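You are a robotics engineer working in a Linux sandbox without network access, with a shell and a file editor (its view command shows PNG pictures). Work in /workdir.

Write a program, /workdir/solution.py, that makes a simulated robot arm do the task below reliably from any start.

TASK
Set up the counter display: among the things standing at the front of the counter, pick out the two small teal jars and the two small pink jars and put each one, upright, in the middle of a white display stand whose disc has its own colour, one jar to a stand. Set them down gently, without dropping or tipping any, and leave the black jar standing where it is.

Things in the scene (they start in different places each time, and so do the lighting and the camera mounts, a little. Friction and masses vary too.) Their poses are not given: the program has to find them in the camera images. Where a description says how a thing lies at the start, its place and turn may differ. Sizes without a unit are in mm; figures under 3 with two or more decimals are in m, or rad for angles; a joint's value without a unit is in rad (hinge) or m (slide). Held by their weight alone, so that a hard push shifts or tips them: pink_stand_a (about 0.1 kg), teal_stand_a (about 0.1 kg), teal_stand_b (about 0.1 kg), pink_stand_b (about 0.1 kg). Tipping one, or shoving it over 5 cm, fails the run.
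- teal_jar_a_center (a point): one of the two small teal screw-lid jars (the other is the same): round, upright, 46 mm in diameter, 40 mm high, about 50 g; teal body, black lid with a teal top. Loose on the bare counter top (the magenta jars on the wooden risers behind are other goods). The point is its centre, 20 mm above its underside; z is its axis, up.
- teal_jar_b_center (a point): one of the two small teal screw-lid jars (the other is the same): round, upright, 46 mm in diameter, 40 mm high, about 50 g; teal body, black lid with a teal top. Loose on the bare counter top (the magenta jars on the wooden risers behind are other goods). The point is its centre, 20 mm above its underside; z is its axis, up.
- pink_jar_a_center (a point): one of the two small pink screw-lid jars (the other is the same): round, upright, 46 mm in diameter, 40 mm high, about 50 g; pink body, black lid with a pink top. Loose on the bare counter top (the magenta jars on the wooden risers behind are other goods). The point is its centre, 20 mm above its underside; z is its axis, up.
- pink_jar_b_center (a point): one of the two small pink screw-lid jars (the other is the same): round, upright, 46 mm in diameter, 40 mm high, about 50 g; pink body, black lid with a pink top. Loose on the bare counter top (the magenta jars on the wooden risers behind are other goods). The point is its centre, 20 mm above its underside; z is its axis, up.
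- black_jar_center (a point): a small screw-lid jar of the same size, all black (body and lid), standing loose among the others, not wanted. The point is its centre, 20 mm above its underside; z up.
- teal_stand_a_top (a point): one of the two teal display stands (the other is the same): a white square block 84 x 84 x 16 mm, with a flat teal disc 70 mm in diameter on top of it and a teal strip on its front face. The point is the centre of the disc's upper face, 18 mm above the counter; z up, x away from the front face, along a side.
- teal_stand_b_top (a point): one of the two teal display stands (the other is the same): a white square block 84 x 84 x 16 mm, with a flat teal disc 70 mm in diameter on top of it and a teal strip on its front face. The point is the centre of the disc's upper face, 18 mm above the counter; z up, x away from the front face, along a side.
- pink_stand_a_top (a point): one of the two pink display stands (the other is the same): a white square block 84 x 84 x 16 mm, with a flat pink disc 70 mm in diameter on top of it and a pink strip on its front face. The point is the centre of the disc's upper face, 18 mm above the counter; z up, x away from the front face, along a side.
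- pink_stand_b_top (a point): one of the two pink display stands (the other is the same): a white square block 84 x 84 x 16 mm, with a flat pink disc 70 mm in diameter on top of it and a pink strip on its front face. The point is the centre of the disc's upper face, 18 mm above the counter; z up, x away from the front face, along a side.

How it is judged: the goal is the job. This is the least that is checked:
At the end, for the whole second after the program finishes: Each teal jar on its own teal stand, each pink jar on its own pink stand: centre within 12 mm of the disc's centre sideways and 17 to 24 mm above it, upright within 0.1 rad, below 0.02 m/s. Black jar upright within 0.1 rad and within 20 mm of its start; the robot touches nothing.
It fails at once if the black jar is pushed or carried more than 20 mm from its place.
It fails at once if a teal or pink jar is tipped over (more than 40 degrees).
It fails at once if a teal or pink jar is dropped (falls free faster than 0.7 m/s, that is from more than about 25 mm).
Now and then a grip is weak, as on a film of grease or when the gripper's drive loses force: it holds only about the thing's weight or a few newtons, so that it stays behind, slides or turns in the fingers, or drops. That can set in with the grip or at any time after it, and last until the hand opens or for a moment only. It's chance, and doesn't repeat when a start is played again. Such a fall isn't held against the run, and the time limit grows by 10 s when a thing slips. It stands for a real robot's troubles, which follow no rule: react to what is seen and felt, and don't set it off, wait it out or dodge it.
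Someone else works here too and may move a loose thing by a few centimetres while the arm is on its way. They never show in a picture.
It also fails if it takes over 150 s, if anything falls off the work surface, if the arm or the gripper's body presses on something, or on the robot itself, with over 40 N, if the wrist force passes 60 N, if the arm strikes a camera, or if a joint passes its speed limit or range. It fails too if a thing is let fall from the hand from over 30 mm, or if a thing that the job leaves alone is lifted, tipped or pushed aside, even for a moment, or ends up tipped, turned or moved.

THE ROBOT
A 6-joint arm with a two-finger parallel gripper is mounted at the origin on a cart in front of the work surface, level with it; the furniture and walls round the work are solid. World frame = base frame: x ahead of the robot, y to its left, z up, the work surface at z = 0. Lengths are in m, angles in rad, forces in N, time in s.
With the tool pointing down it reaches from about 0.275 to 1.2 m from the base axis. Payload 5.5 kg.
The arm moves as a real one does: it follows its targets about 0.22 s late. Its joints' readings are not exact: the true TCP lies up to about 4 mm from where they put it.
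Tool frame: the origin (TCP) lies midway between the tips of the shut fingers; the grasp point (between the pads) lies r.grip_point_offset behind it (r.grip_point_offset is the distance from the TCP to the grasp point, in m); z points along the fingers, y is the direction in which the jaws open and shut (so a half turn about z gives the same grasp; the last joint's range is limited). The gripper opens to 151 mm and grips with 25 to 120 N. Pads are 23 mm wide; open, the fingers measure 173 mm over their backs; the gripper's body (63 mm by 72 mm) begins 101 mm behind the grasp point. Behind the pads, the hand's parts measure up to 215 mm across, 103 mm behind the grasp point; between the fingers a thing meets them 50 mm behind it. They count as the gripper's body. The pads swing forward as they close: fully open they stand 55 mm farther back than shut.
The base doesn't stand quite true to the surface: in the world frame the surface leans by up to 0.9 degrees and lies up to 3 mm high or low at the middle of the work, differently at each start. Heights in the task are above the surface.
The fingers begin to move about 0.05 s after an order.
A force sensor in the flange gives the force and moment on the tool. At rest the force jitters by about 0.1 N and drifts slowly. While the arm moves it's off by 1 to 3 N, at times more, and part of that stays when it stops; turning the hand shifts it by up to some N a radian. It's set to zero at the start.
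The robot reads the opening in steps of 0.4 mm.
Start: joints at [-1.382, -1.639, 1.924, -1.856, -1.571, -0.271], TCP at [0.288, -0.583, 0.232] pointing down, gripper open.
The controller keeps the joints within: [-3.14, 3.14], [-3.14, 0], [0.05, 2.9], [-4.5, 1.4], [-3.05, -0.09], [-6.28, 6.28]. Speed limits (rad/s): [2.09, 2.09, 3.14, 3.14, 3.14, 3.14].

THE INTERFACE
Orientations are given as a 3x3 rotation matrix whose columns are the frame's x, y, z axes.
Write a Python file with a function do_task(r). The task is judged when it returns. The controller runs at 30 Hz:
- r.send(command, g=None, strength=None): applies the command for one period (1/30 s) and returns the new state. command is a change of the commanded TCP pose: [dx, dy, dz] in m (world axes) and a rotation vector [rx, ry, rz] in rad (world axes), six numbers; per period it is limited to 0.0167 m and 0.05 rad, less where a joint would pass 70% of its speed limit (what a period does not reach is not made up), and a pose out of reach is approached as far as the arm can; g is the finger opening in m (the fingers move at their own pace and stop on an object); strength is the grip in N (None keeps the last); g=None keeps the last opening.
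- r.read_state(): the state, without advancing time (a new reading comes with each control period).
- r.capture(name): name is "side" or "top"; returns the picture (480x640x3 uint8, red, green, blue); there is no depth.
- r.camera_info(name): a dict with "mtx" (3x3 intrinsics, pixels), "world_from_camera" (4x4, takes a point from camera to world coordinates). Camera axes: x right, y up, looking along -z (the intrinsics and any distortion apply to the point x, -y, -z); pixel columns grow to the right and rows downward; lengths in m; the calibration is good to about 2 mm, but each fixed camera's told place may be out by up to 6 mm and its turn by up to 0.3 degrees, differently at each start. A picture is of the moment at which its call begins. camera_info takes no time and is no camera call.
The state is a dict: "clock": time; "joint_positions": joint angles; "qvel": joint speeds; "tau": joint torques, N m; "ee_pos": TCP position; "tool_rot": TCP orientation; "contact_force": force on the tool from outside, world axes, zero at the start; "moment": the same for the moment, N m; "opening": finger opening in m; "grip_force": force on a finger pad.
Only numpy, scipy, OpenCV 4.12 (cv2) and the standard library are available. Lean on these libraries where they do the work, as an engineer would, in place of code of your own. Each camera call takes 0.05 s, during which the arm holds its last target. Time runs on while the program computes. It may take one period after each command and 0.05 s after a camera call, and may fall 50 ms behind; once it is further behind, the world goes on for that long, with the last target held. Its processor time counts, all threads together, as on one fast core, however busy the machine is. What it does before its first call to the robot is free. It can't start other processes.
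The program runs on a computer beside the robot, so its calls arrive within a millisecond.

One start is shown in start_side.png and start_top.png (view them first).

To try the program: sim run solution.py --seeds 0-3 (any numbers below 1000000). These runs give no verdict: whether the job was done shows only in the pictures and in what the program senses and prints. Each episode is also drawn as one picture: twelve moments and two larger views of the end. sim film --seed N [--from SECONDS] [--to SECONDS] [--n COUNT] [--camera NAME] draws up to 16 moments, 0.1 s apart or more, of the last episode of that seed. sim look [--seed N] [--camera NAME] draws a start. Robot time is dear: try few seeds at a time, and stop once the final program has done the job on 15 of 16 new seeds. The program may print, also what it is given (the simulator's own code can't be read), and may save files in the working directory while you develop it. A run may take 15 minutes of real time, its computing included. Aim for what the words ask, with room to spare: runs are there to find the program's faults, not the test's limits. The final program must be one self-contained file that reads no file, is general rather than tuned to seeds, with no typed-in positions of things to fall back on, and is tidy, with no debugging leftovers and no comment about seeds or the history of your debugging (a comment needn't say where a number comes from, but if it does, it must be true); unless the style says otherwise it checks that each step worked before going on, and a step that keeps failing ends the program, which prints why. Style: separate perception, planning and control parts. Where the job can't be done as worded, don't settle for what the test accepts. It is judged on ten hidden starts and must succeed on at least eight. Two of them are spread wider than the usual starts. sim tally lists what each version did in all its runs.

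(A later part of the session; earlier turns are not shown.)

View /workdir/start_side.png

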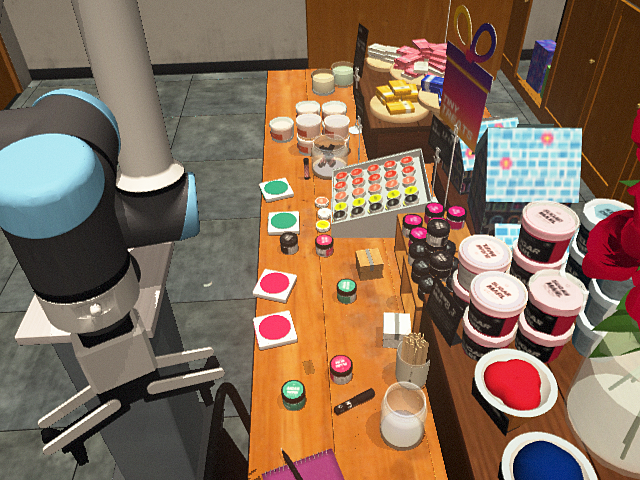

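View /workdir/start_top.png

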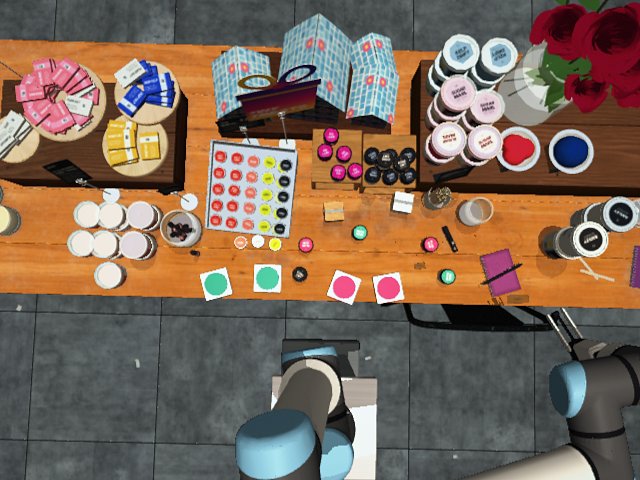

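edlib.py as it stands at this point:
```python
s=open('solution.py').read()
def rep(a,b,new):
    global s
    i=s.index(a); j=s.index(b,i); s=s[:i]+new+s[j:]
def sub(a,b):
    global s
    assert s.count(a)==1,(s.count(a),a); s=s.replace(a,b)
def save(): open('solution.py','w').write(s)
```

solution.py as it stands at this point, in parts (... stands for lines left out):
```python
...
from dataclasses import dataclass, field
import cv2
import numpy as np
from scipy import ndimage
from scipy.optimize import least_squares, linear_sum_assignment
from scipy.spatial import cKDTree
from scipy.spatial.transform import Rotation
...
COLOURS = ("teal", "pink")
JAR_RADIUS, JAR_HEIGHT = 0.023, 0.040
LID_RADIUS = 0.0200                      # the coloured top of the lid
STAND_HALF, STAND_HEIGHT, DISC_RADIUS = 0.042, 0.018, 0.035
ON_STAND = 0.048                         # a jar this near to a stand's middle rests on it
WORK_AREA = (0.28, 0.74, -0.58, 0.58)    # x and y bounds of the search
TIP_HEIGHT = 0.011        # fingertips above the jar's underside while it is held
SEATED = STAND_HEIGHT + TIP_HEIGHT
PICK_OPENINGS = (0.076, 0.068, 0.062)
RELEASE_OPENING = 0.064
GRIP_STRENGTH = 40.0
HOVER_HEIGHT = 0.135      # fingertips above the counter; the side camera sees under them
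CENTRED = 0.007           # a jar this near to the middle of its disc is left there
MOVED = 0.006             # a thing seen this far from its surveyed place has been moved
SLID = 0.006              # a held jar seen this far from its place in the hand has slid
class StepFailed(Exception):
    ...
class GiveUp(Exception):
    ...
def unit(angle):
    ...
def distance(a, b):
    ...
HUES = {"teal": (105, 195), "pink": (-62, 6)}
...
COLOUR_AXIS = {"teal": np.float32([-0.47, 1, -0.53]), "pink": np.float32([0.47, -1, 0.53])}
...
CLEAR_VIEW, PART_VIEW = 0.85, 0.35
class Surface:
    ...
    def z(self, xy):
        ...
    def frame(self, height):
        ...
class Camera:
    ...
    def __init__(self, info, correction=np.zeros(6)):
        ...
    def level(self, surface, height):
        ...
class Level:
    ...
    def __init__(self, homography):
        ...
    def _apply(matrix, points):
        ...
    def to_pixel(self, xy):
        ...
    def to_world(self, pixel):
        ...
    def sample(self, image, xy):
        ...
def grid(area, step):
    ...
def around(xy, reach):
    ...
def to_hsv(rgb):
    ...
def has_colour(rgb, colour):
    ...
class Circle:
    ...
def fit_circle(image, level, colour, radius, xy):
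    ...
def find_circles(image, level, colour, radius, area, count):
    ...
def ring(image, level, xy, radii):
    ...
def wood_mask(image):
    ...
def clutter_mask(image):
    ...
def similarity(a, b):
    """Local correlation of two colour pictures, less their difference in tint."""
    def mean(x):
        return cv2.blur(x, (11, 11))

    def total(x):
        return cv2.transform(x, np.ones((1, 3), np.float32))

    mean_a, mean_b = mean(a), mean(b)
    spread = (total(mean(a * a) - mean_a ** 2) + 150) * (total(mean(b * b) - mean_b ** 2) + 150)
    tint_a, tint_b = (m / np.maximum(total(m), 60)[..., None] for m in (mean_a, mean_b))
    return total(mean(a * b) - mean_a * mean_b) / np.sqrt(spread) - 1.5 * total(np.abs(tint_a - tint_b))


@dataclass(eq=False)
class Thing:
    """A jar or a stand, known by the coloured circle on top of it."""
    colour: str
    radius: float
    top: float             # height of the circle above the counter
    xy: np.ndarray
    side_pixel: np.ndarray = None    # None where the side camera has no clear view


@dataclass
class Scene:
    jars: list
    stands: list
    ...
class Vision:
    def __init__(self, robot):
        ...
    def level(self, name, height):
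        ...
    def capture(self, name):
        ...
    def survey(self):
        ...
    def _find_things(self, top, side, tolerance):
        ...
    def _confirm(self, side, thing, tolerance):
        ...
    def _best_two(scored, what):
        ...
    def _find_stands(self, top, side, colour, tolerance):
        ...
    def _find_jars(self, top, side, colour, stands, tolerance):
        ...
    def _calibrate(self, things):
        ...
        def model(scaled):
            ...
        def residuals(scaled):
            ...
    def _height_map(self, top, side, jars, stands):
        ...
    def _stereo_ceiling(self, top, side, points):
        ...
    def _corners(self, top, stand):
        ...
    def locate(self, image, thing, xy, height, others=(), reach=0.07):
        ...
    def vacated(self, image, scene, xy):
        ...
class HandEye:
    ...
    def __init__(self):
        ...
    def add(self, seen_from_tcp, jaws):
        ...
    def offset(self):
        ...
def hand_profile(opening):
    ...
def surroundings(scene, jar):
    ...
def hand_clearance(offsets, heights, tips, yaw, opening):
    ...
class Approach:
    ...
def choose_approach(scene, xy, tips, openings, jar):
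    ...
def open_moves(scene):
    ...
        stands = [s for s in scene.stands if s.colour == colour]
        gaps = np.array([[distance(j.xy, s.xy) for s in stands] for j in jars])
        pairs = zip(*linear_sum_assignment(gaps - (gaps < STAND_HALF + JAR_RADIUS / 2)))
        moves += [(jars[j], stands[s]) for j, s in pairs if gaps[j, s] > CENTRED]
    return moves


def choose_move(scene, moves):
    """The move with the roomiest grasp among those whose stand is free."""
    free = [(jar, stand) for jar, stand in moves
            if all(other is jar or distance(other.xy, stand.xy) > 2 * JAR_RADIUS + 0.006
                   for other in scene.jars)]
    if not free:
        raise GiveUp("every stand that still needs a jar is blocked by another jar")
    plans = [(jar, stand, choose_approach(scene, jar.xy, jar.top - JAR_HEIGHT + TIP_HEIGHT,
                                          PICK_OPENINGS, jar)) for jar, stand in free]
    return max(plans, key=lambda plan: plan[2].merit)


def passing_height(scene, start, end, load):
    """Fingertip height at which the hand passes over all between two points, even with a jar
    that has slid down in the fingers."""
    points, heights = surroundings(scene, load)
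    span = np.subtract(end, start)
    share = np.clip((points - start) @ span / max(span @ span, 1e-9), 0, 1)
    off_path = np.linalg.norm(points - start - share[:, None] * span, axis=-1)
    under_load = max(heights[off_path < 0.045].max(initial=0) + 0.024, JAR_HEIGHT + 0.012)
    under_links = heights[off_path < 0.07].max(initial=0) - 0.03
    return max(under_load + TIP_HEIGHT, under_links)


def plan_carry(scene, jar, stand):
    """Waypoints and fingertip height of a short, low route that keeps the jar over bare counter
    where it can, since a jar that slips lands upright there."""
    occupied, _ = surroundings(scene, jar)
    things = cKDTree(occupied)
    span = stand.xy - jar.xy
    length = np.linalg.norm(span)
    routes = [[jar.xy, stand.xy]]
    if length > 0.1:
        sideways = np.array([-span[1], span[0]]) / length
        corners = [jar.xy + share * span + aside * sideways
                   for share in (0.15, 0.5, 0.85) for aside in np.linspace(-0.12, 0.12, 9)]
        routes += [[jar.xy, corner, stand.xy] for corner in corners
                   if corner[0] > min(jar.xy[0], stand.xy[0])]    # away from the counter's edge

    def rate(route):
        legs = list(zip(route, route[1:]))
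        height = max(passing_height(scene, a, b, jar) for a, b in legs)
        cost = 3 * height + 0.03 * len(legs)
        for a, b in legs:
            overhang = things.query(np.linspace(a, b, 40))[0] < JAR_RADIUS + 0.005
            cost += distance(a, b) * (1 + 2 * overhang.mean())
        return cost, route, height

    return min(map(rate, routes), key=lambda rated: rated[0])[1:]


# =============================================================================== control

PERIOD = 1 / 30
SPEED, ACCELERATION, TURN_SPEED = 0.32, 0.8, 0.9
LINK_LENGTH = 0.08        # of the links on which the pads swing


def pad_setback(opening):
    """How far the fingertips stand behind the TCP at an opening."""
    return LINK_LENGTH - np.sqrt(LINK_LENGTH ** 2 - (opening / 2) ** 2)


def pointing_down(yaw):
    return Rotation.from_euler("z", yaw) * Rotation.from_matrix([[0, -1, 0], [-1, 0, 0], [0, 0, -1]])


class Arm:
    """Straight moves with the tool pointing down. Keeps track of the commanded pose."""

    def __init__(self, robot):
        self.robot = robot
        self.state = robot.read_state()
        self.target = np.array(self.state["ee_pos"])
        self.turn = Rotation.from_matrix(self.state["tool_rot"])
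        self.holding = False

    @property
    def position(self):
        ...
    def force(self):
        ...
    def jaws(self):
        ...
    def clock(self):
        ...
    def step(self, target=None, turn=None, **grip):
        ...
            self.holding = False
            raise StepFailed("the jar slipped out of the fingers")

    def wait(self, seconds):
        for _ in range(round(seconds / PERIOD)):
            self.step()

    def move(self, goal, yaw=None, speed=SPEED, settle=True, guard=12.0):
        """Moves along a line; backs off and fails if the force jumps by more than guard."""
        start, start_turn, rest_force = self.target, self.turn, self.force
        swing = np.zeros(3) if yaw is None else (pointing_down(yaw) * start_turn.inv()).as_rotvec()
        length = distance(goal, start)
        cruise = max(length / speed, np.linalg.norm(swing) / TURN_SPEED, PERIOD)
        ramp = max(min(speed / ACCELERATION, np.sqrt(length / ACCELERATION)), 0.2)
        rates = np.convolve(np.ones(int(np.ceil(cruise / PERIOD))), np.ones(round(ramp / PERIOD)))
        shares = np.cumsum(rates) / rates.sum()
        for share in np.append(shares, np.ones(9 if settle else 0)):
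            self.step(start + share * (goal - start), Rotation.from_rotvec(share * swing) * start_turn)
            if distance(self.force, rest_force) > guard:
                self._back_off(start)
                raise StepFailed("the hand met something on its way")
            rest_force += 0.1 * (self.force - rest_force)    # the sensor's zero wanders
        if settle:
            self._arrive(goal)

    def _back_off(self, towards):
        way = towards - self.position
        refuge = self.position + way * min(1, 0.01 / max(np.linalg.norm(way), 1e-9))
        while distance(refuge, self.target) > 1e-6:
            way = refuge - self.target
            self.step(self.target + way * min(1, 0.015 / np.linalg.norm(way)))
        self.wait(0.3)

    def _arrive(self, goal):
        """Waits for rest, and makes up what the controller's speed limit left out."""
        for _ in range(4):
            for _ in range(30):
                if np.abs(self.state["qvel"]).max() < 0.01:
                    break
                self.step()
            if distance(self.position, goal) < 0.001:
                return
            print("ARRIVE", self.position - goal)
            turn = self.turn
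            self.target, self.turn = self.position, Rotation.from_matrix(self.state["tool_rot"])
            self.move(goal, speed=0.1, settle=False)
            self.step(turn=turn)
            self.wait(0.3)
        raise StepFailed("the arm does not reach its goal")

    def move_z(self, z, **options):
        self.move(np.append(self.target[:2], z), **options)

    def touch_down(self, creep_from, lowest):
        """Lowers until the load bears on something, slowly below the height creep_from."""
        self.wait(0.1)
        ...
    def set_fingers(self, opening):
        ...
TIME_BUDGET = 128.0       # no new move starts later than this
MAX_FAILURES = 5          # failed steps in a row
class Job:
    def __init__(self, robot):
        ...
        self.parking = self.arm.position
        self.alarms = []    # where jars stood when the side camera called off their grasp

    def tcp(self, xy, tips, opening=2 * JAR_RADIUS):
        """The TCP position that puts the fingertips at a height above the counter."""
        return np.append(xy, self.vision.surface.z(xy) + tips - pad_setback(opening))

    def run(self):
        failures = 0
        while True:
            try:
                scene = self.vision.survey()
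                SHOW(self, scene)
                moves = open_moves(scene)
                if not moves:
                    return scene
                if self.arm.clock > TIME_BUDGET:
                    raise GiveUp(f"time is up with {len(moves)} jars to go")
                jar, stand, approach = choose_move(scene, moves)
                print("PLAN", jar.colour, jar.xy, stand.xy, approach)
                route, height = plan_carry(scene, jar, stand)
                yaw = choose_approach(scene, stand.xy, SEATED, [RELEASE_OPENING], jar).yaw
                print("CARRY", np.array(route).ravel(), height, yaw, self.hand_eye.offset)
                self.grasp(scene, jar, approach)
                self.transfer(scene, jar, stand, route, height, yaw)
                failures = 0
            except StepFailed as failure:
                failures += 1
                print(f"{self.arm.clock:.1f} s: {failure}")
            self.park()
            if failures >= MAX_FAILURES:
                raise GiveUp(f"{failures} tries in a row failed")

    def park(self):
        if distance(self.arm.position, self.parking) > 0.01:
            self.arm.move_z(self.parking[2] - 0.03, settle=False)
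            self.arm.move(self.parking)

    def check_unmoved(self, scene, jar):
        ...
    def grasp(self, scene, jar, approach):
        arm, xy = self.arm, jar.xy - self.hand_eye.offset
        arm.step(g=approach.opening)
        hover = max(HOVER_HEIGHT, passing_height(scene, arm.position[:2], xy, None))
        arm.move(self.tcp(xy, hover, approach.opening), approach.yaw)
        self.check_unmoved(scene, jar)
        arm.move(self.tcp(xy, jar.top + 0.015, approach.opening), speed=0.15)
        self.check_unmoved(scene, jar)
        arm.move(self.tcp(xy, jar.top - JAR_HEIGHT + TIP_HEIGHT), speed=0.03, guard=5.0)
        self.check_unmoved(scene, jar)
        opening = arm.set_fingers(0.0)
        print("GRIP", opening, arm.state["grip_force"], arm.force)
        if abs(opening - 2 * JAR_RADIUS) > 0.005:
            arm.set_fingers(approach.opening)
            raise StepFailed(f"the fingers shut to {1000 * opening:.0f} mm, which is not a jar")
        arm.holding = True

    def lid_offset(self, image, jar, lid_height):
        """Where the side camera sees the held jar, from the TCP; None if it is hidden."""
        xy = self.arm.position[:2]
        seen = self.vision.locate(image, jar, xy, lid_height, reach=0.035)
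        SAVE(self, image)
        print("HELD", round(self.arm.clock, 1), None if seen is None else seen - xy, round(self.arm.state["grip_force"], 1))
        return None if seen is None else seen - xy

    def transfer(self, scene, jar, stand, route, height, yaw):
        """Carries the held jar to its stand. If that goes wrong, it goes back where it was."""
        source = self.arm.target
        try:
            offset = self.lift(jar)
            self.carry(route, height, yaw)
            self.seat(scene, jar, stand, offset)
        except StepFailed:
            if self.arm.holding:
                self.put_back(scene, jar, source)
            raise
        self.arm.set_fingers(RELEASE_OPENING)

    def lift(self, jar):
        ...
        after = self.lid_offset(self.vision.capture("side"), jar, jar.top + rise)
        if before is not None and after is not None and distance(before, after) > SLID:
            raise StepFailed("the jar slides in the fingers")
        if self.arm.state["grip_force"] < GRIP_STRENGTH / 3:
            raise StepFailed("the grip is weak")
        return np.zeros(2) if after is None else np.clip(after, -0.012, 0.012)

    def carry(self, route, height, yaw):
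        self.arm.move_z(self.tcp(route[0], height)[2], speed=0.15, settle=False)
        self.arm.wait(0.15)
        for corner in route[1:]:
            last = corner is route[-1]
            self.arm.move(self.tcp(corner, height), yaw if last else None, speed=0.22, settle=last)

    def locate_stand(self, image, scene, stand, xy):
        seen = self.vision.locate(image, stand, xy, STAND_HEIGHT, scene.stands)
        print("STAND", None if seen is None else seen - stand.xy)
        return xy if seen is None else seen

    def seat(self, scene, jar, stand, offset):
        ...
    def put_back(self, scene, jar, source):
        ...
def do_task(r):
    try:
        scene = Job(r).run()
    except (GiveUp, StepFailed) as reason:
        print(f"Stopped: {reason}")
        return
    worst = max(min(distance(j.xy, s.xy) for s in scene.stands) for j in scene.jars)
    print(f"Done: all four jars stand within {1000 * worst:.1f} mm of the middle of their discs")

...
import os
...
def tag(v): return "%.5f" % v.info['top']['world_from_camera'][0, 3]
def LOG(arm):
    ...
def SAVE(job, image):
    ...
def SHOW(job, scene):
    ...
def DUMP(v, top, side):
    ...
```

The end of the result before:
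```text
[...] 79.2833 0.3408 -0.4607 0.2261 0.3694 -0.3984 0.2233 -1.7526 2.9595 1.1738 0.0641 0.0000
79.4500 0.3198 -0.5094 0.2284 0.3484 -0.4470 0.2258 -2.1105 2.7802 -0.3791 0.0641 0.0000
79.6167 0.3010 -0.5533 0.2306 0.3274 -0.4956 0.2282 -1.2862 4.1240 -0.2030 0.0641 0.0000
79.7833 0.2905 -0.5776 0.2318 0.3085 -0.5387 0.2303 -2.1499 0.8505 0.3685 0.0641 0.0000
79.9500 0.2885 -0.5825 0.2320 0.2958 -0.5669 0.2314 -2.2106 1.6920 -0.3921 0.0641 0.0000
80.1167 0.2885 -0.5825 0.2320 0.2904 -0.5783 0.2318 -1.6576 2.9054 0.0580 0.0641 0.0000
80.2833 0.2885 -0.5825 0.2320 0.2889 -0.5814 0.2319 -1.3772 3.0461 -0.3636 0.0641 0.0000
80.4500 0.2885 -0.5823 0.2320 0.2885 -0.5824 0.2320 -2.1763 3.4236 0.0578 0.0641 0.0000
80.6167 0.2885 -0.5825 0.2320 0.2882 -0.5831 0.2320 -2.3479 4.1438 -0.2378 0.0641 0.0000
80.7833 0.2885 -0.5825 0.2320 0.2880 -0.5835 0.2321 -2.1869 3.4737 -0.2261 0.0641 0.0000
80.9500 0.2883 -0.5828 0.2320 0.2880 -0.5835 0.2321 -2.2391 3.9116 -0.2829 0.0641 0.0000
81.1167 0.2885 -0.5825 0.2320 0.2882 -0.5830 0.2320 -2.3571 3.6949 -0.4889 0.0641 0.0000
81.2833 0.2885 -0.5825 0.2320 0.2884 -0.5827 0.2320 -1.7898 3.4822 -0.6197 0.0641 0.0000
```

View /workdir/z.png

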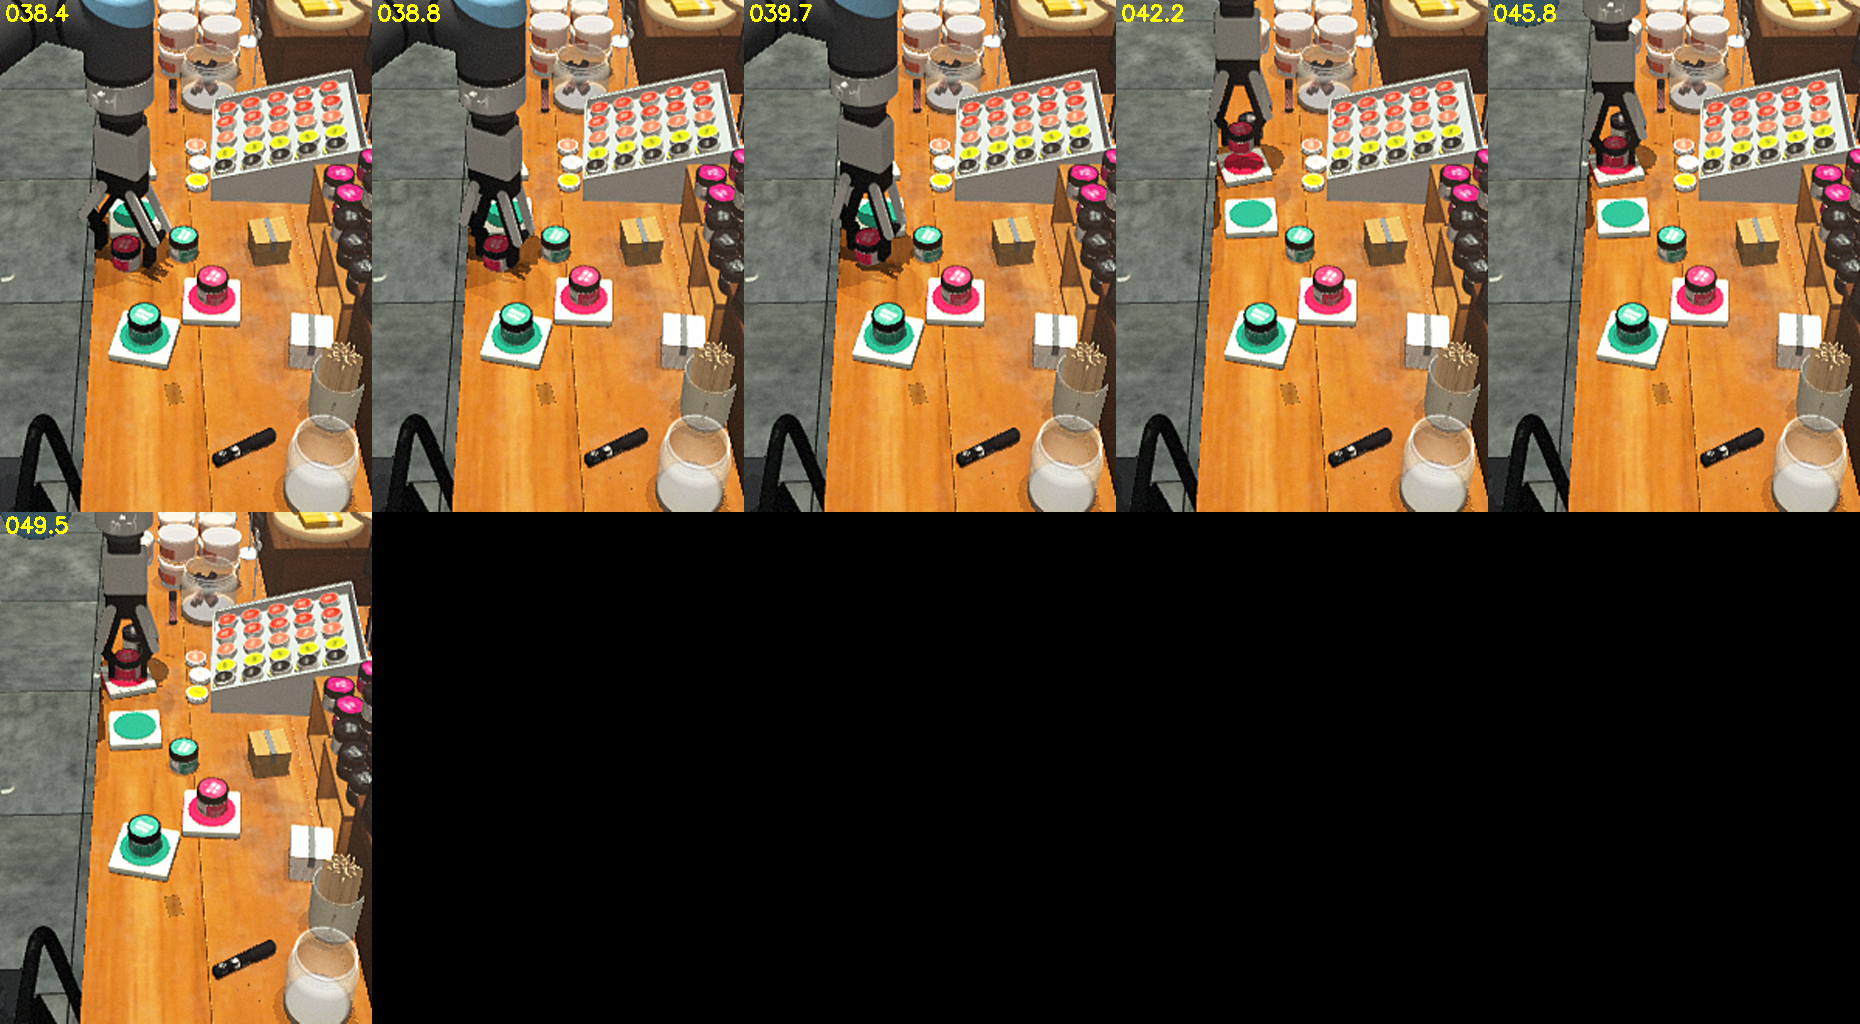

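```bash
cd /workdir; cp solution.py debug_version.py; python3 - <<'E'
import edlib,re
from edlib import *
t=edlib.s[:edlib.s.index("\n#DEBUG")]
t='\n'.join(l for l in t.split('\n') if not re.search(r'print\("[A-Z]{4,}|\b(LOG|SAVE|SHOW|DUMP)\(',l))
edlib.s=t.rstrip()+'\n'
rep("    def _arrive(","    def move_z(",'''    def _arrive(self, goal):
        """Waits for the arm to catch up, and makes up what the controller's limits left out."""
        for _ in range(3):
            for _ in range(20):
                if distance(self.position, goal) < 0.001 and np.abs(self.state["qvel"]).max() < 0.01:
                    return
                self.step()
            turn = self.turn
            self.target, self.turn = self.position, Rotation.from_matrix(self.state["tool_rot"])
            self._follow(goal, turn, speed=0.1, guard=8.0, tail=0)
        raise StepFailed("the arm does not reach its goal")

''')
rep("    def move(self","    def _back_off",'''    def move(self, goal, yaw=None, speed=SPEED, settle=True, guard=12.0):
        """Moves along a line; backs off and fails if the force jumps by more than guard."""
        turn = self.turn if yaw is None else pointing_down(yaw)
        self._follow(goal, turn, speed, guard, tail=9 if settle else 0)
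        if settle:
            self._arrive(goal)

    def _follow(self, goal, turn, speed, guard, tail):
        """A trapezoidal speed profile, then tail more periods of watching the force."""
        start, start_turn, rest_force = self.target, self.turn, self.force
        swing = (turn * start_turn.inv()).as_rotvec()
        length = distance(goal, start)
        cruise = max(length / speed, np.linalg.norm(swing) / TURN_SPEED, PERIOD)
        ramp = max(min(speed / ACCELERATION, np.sqrt(length / ACCELERATION)), 0.2)
        rates = np.convolve(np.ones(int(np.ceil(cruise / PERIOD))), np.ones(round(ramp / PERIOD)))
        for share in np.append(np.cumsum(rates) / rates.sum(), np.ones(tail)):
            self.step(start + share * (goal - start), Rotation.from_rotvec(share * swing) * start_turn)
            if distance(self.force, rest_force) > guard:
                self._back_off(start)
                raise StepFailed("the hand met something on its way")
            rest_force += 0.1 * (self.force - rest_force)    # the sensor's zero wanders

''')
rep("    def run(self)","    def park(",'''    def run(self):
        """Works until a survey finds the job done, and returns that survey."""
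        failures = 0
        while True:
            try:
                self.park()
                if failures >= MAX_FAILURES:
                    raise GiveUp(f"{failures} tries in a row failed")
                scene = self.vision.survey()
                moves = open_moves(scene)
                if not moves:
                    return scene
                if self.arm.clock > TIME_BUDGET:
                    raise GiveUp(f"time is up with {len(moves)} jars to go")
                move = plan_move(scene, moves)
                self.grasp(scene, move.jar, move.approach)
                self.transfer(scene, move)
                failures = 0
            except StepFailed as failure:
                print(f"{self.arm.clock:.1f} s: {failure}")
                failures += 1
                if failures > MAX_FAILURES:
                    raise GiveUp("the arm cannot get back to its parking place") from failure

''')
sub("except (GiveUp, StepFailed) as","except GiveUp as")
sub("def transfer(self, scene, jar, stand, route, height, yaw):","def transfer(self, scene, move):")
sub("        source = self.arm.target\n","        jar, source = move.jar, self.arm.target\n")
sub("self.carry(route, height, yaw)\n            self.seat(scene, jar, stand, offset)","self.carry(move)\n            self.seat(scene, jar, move.stand, offset)")
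rep("    def carry(","    def locate_stand",'''    def carry(self, move):
        self.arm.move_z(self.tcp(move.jar.xy, move.height)[2], speed=0.15, settle=False)
        self.arm.wait(0.15)
        for corner in move.route[1:-1]:
            self.arm.move(self.tcp(corner, move.height), speed=0.22, settle=False)
        self.arm.move(self.tcp(move.stand.xy, move.height), move.place_yaw, speed=0.22)

''')
rep("def choose_move(","def passing_height(","")
sub('''    return min(map(rate, routes), key=lambda rated: rated[0])[1:]
''','''    return min(map(rate, routes), key=lambda rated: rated[0])[1:]


@dataclass
class Move:
    jar: Thing
    stand: Thing
    approach: Approach
    route: list
    height: float
    place_yaw: float


def plan_move(scene, moves):
    """Plans the move with the roomiest grasp among those whose stand is free."""
    free = [(jar, stand) for jar, stand in moves
            if all(other is jar or distance(other.xy, stand.xy) > 2 * JAR_RADIUS + 0.006
                   for other in scene.jars)]
    if not free:
        raise GiveUp("every stand that still needs a jar is blocked by another jar")
    options = [(jar, stand, choose_approach(scene, jar.xy, jar.grip_height, PICK_OPENINGS, jar))
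               for jar, stand in free]
    jar, stand, approach = max(options, key=lambda option: option[2].merit)
    placing = choose_approach(scene, stand.xy, SEATED, [RELEASE_OPENING], jar)
    return Move(jar, stand, approach, *plan_carry(scene, jar, stand), placing.yaw)
''')
sub('''has no clear view
''','''has no clear view

    @property
    def grip_height(self):
        """Height above the counter of the fingertips that hold this jar where it stands."""
        return self.top - JAR_HEIGHT + TIP_HEIGHT
''')
sub("self.tcp(xy, jar.top - JAR_HEIGHT + TIP_HEIGHT)","self.tcp(xy, jar.grip_height)")
sub("arm.move_z(self.parking[2] - 0.03, settle=False)","arm.move_z(self.parking[2] - 0.03, settle=False)")
save()
E
cat > inject.txt <<'E'


_n = {"grasp": 0, "seat": 0, "lift": 0}
_grasp, _seat, _lift, _ls = Job.grasp, Job.seat, Job.lift, Job.locate_stand
def g(self, scene, jar, approach):
    _n["grasp"] += 1
    print("grasp", _n["grasp"], round(self.arm.clock, 1), jar.colour, jar.top, [round(1000*min(distance(j.xy, s.xy) for s in scene.stands), 1) for j in scene.jars])
    if _n["grasp"] == 1:
        self.hand_eye.sum = 0.3 * 0.03 * unit(approach.yaw)
    try: _grasp(self, scene, jar, approach)
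    finally:
        if _n["grasp"] == 1: self.hand_eye.sum = np.zeros(2)
def l(self, jar):
    o = _lift(self, jar); _n["lift"] += 1
    if _n["lift"] == 1:
        self.arm.set_fingers(0.06); self.arm.move_z(0.06); self.arm.step(g=0.0); self.arm.holding = True
    return o
def s(self, scene, jar, stand, offset):
    _n["seat"] += 1
    if _n["seat"] == 1: raise StepFailed("injected")
    if _n["seat"] == 3: stand.xy = stand.xy + [0.02, -0.025]
    _seat(self, scene, jar, stand, offset)
def ls(self, *a):
    return _ls(self, *a) + ([0.012, 0.014] if _n["seat"] == 2 else [0, 0])
Job.grasp, Job.seat, Job.lift, Job.locate_stand = g, s, l, ls
E
cat solution.py inject.txt > faults.py; sim run faults.py --seeds 7; python3 -m pyflakes solution.py; awk 'length>110' solution.py; sed -n '/=== control/,$p' solution.py
```

```text
seed 7: ran (135.91 s, 6.47 s of it while the program computed)
  peaks (forces smoothed over 0.04 s; joint_speed as a share of its limit): {'wrist_N': 22.41, 'joint_speed': 0.41}
  printed:
    grasp 1 1.1 pink 0.04 [111.3, 119.9, 150.4, 100.2]
    5.5 s: the hand met something on its way
    grasp 2 8.9 pink 0.04 [111.3, 119.9, 151.2, 100.2]
    16.5 s: the jar slipped out of the fingers
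    grasp 3 19.8 teal 0.04 [111.3, 119.8, 151.4, 100.2]
    35.1 s: injected
    grasp 4 38.9 teal 0.04 [111.3, 119.3, 151.4, 100.2]
    grasp 5 54.4 teal 0.057999999999999996 [18.5, 111.3, 151.9, 100.2]
    grasp 6 69.0 pink 0.04 [1.2, 111.4, 151.3, 100.2]
    grasp 7 86.2 pink 0.04 [1.2, 111.3, 2.6, 100.2]
    96.1 s: the grip is weak
    grasp 8 100.4 pink 0.04 [1.3, 111.3, 99.6, 2.6]
    grasp 9 118.0 teal 0.04 [1.2, 111.4, 2.5, 2.4]
    Done: all four jars stand within 2.6 mm of the middle of their discs
seed 7 drawn, picture: /workdir/pics/film_28_7.png
1 run
# =============================================================================== control

PERIOD = 1 / 30
SPEED, ACCELERATION, TURN_SPEED = 0.32, 0.8, 0.9
LINK_LENGTH = 0.08        # of the links on which the pads swing


def pad_setback(opening):
    """How far the fingertips stand behind the TCP at an opening."""
    return LINK_LENGTH - np.sqrt(LINK_LENGTH ** 2 - (opening / 2) ** 2)


def pointing_down(yaw):
    return Rotation.from_euler("z", yaw) * Rotation.from_matrix([[0, -1, 0], [-1, 0, 0], [0, 0, -1]])


class Arm:
    """Straight moves with the tool pointing down. Keeps track of the commanded pose."""

    def __init__(self, robot):
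        self.robot = robot
        self.state = robot.read_state()
        self.target = np.array(self.state["ee_pos"])
        self.turn = Rotation.from_matrix(self.state["tool_rot"])
        self.holding = False

    @property
    def position(self):
        return np.array(self.state["ee_pos"])

    @property
    def force(self):
        return np.array(self.state["contact_force"])

    @property
    def jaws(self):
        return np.array(self.state["tool_rot"])[:2, 1]

    @property
    def clock(self):
        return self.robot.read_state()["clock"]

    def step(self, target=None, turn=None, **grip):
        target = self.target if target is None else np.array(target)
        turn = self.turn if turn is None else turn
        command = np.append(target - self.target, (turn * self.turn.inv()).as_rotvec())
        self.state = self.robot.send(command, **grip)
        self.target, self.turn = target, turn
        if self.holding and self.state["opening"] < 2 * JAR_RADIUS - 0.008:
            self.holding = False
            raise StepFailed("the jar slipped out of the fingers")

    def wait(self, seconds):
        for _ in range(round(seconds / PERIOD)):
            self.step()

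    def move(self, goal, yaw=None, speed=SPEED, settle=True, guard=12.0):
        """Moves along a line; backs off and fails if the force jumps by more than guard."""
        turn = self.turn if yaw is None else pointing_down(yaw)
        self._follow(goal, turn, speed, guard, tail=9 if settle else 0)
        if settle:
            self._arrive(goal)

    def _follow(self, goal, turn, speed, guard, tail):
        """A trapezoidal speed profile, then tail more periods of watching the force."""
        start, start_turn, rest_force = self.target, self.turn, self.force
        swing = (turn * start_turn.inv()).as_rotvec()
        length = distance(goal, start)
        cruise = max(length / speed, np.linalg.norm(swing) / TURN_SPEED, PERIOD)
        ramp = max(min(speed / ACCELERATION, np.sqrt(length / ACCELERATION)), 0.2)
        rates = np.convolve(np.ones(int(np.ceil(cruise / PERIOD))), np.ones(round(ramp / PERIOD)))
        for share in np.append(np.cumsum(rates) / rates.sum(), np.ones(tail)):
            self.step(start + share * (goal - start), Rotation.from_rotvec(share * swing) * start_turn)
            if distance(self.force, rest_force) > guard:
                self._back_off(start)
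                raise StepFailed("the hand met something on its way")
            rest_force += 0.1 * (self.force - rest_force)    # the sensor's zero wanders

    def _back_off(self, towards):
        way = towards - self.position
        refuge = self.position + way * min(1, 0.01 / max(np.linalg.norm(way), 1e-9))
        while distance(refuge, self.target) > 1e-6:
            way = refuge - self.target
            self.step(self.target + way * min(1, 0.015 / np.linalg.norm(way)))
        self.wait(0.3)

    def _arrive(self, goal):
        """Waits for the arm to catch up, and makes up what the controller's limits left out."""
        for _ in range(3):
            for _ in range(20):
                if distance(self.position, goal) < 0.001 and np.abs(self.state["qvel"]).max() < 0.01:
                    return
                self.step()
            turn = self.turn
            self.target, self.turn = self.position, Rotation.from_matrix(self.state["tool_rot"])
            self._follow(goal, turn, speed=0.1, guard=8.0, tail=0)
        raise StepFailed("the arm does not reach its goal")

    def move_z(self, z, **options):
        self.move(np.append(self.target[:2], z), **options)

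    def touch_down(self, creep_from, lowest):
        """Lowers until the load bears on something, slowly below the height creep_from."""
        self.wait(0.1)
        rest = self.force[2]
        while self.force[2] - rest < 4.5:
            if self.position[2] < lowest:
                raise StepFailed("nothing was felt under the jar")
            speed = 0.03 if self.target[2] > creep_from else 0.009
            self.step(self.target - [0, 0, speed * PERIOD])
        self.step(np.append(self.target[:2], self.position[2]))
        self.wait(0.3)

    def set_fingers(self, opening):
        """Opens or shuts, waits until the fingers stop, and returns the opening."""
        self.holding = False
        self.step(g=opening, strength=GRIP_STRENGTH)
        self.wait(0.15)
        history = [self.state["opening"]]
        while len(history) < 60 and (len(history) < 5 or np.ptp(history[-5:]) > 0.0005):
            self.step()
            history.append(self.state["opening"])
        return history[-1]


# ================================================================================== task

TIME_BUDGET = 128.0       # no new move starts later than this
MAX_FAILURES = 5          # failed steps in a row


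class Job:
    def __init__(self, robot):
        self.arm, self.vision, self.hand_eye = Arm(robot), Vision(robot), HandEye()
        self.parking = self.arm.position
        self.alarms = []    # where jars stood when the side camera called off their grasp

    def tcp(self, xy, tips, opening=2 * JAR_RADIUS):
        """The TCP position that puts the fingertips at a height above the counter."""
        return np.append(xy, self.vision.surface.z(xy) + tips - pad_setback(opening))

    def run(self):
        """Works until a survey finds the job done, and returns that survey."""
        failures = 0
        while True:
            try:
                self.park()
                if failures >= MAX_FAILURES:
                    raise GiveUp(f"{failures} tries in a row failed")
                scene = self.vision.survey()
                moves = open_moves(scene)
                if not moves:
                    return scene
                if self.arm.clock > TIME_BUDGET:
                    raise GiveUp(f"time is up with {len(moves)} jars to go")
                move = plan_move(scene, moves)
                self.grasp(scene, move.jar, move.approach)
                self.transfer(scene, move)
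                failures = 0
            except StepFailed as failure:
                print(f"{self.arm.clock:.1f} s: {failure}")
                failures += 1
                if failures > MAX_FAILURES:
                    raise GiveUp("the arm cannot get back to its parking place") from failure

    def park(self):
        if distance(self.arm.position, self.parking) > 0.01:
            self.arm.move_z(self.parking[2] - 0.03, settle=False)
            self.arm.move(self.parking)

    def check_unmoved(self, scene, jar):
        """Calls off the grasp if the jar or a neighbour has moved since the survey. Once two
        such alarms have led back to the same spot, the top camera's word stands."""
        if sum(distance(xy, jar.xy) < MOVED / 2 for xy in self.alarms) >= 2:
            return
        image = self.vision.capture("side")
        seen = self.vision.locate(image, jar, jar.xy, jar.top, scene.jars)
        jar_moved = seen is not None and distance(seen, jar.xy) > MOVED
        if jar_moved or self.vision.vacated(image, scene, jar.xy):
            self.alarms.append(jar.xy)
            raise StepFailed(f"the {jar.colour} jar or something near it has been moved")

    def grasp(self, scene, jar, approach):
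        arm, xy = self.arm, jar.xy - self.hand_eye.offset
        arm.step(g=approach.opening)
        hover = max(HOVER_HEIGHT, passing_height(scene, arm.position[:2], xy, None))
        arm.move(self.tcp(xy, hover, approach.opening), approach.yaw)
        self.check_unmoved(scene, jar)
        arm.move(self.tcp(xy, jar.top + 0.015, approach.opening), speed=0.15)
        self.check_unmoved(scene, jar)
        arm.move(self.tcp(xy, jar.grip_height), speed=0.03, guard=5.0)
        self.check_unmoved(scene, jar)
        opening = arm.set_fingers(0.0)
        if abs(opening - 2 * JAR_RADIUS) > 0.005:
            arm.set_fingers(approach.opening)
            raise StepFailed(f"the fingers shut to {1000 * opening:.0f} mm, which is not a jar")
        arm.holding = True

    def lid_offset(self, image, jar, lid_height):
        """Where the side camera sees the held jar, from the TCP; None if it is hidden."""
        xy = self.arm.position[:2]
        seen = self.vision.locate(image, jar, xy, lid_height, reach=0.035)
        return None if seen is None else seen - xy

    def transfer(self, scene, move):
        """Carries the held jar to its stand. If that goes wrong, it goes back where it was."""
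        jar, source = move.jar, self.arm.target
        try:
            offset = self.lift(jar)
            self.carry(move)
            self.seat(scene, jar, move.stand, offset)
        except StepFailed:
            if self.arm.holding:
                self.put_back(scene, jar, source)
            raise
        self.arm.set_fingers(RELEASE_OPENING)

    def lift(self, jar):
        """Raises the jar a little, checks that it came along, and returns its place in the hand."""
        rise = 0.014
        before = self.lid_offset(self.vision.capture("side"), jar, jar.top)
        if before is not None:
            self.hand_eye.add(before, self.arm.jaws)
        self.arm.move_z(self.arm.target[2] + rise, speed=0.06)
        after = self.lid_offset(self.vision.capture("side"), jar, jar.top + rise)
        if before is not None and after is not None and distance(before, after) > SLID:
            raise StepFailed("the jar slides in the fingers")
        if self.arm.state["grip_force"] < GRIP_STRENGTH / 3:
            raise StepFailed("the grip is weak")
        return np.zeros(2) if after is None else np.clip(after, -0.012, 0.012)

    def carry(self, move):
        self.arm.move_z(self.tcp(move.jar.xy, move.height)[2], speed=0.15, settle=False)
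        self.arm.wait(0.15)
        for corner in move.route[1:-1]:
            self.arm.move(self.tcp(corner, move.height), speed=0.22, settle=False)
        self.arm.move(self.tcp(move.stand.xy, move.height), move.place_yaw, speed=0.22)

    def locate_stand(self, image, scene, stand, xy):
        seen = self.vision.locate(image, stand, xy, STAND_HEIGHT, scene.stands)
        return xy if seen is None else seen

    def seat(self, scene, jar, stand, offset):
        """Sets the jar on the disc, and shifts it until the side camera sees it in the middle."""
        arm, image = self.arm, self.vision.capture("side")
        middle = self.locate_stand(image, scene, stand, stand.xy)
        lid_height = JAR_HEIGHT + arm.position[2] - self.tcp(arm.position[:2], TIP_HEIGHT)[2]
        now = self.lid_offset(image, jar, lid_height)
        may_hang_low = now is None or distance(now, offset) > 1.5 * SLID
        if now is not None and distance(now, offset) < SLID:
            offset = now
        goal = middle - offset
        arm.move(self.tcp(goal, SEATED + 0.03), speed=0.1, guard=10.0)
        for shifts_left in (2, 1, 0):
            expected = self.tcp(goal, SEATED)[2]
            arm.touch_down(np.inf if may_hang_low else expected + 0.006, expected - STAND_HEIGHT - 0.008)
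            image = self.vision.capture("side")
            middle = self.locate_stand(image, scene, stand, middle)
            seen = self.lid_offset(image, jar, STAND_HEIGHT + JAR_HEIGHT)
            error = middle - arm.position[:2] - (offset if seen is None else seen)
            if np.linalg.norm(error) < 0.003 or not shifts_left:
                break
            goal, may_hang_low = goal + error, True
            arm.move_z(max(arm.target[2], expected) + 0.005, speed=0.04)
            arm.move(np.append(goal, arm.target[2]), speed=0.04, guard=8.0)
        if np.linalg.norm(error) > 3 * CENTRED:
            raise StepFailed("the jar does not come to rest on its disc")

    def put_back(self, scene, jar, source):
        arm = self.arm
        if distance(arm.position[:2], source[:2]) > 0.003:
            height = passing_height(scene, arm.target[:2], source[:2], jar)
            arm.move(self.tcp(arm.target[:2], height), speed=0.1)
            arm.move(self.tcp(source[:2], height), speed=0.2)
            arm.move_z(source[2] + 0.03, speed=0.1)
        try:
            arm.touch_down(np.inf, source[2] - 0.003)
        except StepFailed:
            pass    # A weak grip lets the jar slide up unfelt; it is down all the same.
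        arm.set_fingers(RELEASE_OPENING)


def do_task(r):
    try:
        scene = Job(r).run()
    except GiveUp as reason:
        print(f"Stopped: {reason}")
        return
    worst = max(min(distance(j.xy, s.xy) for s in scene.stands) for j in scene.jars)
    print(f"Done: all four jars stand within {1000 * worst:.1f} mm of the middle of their discs")
```

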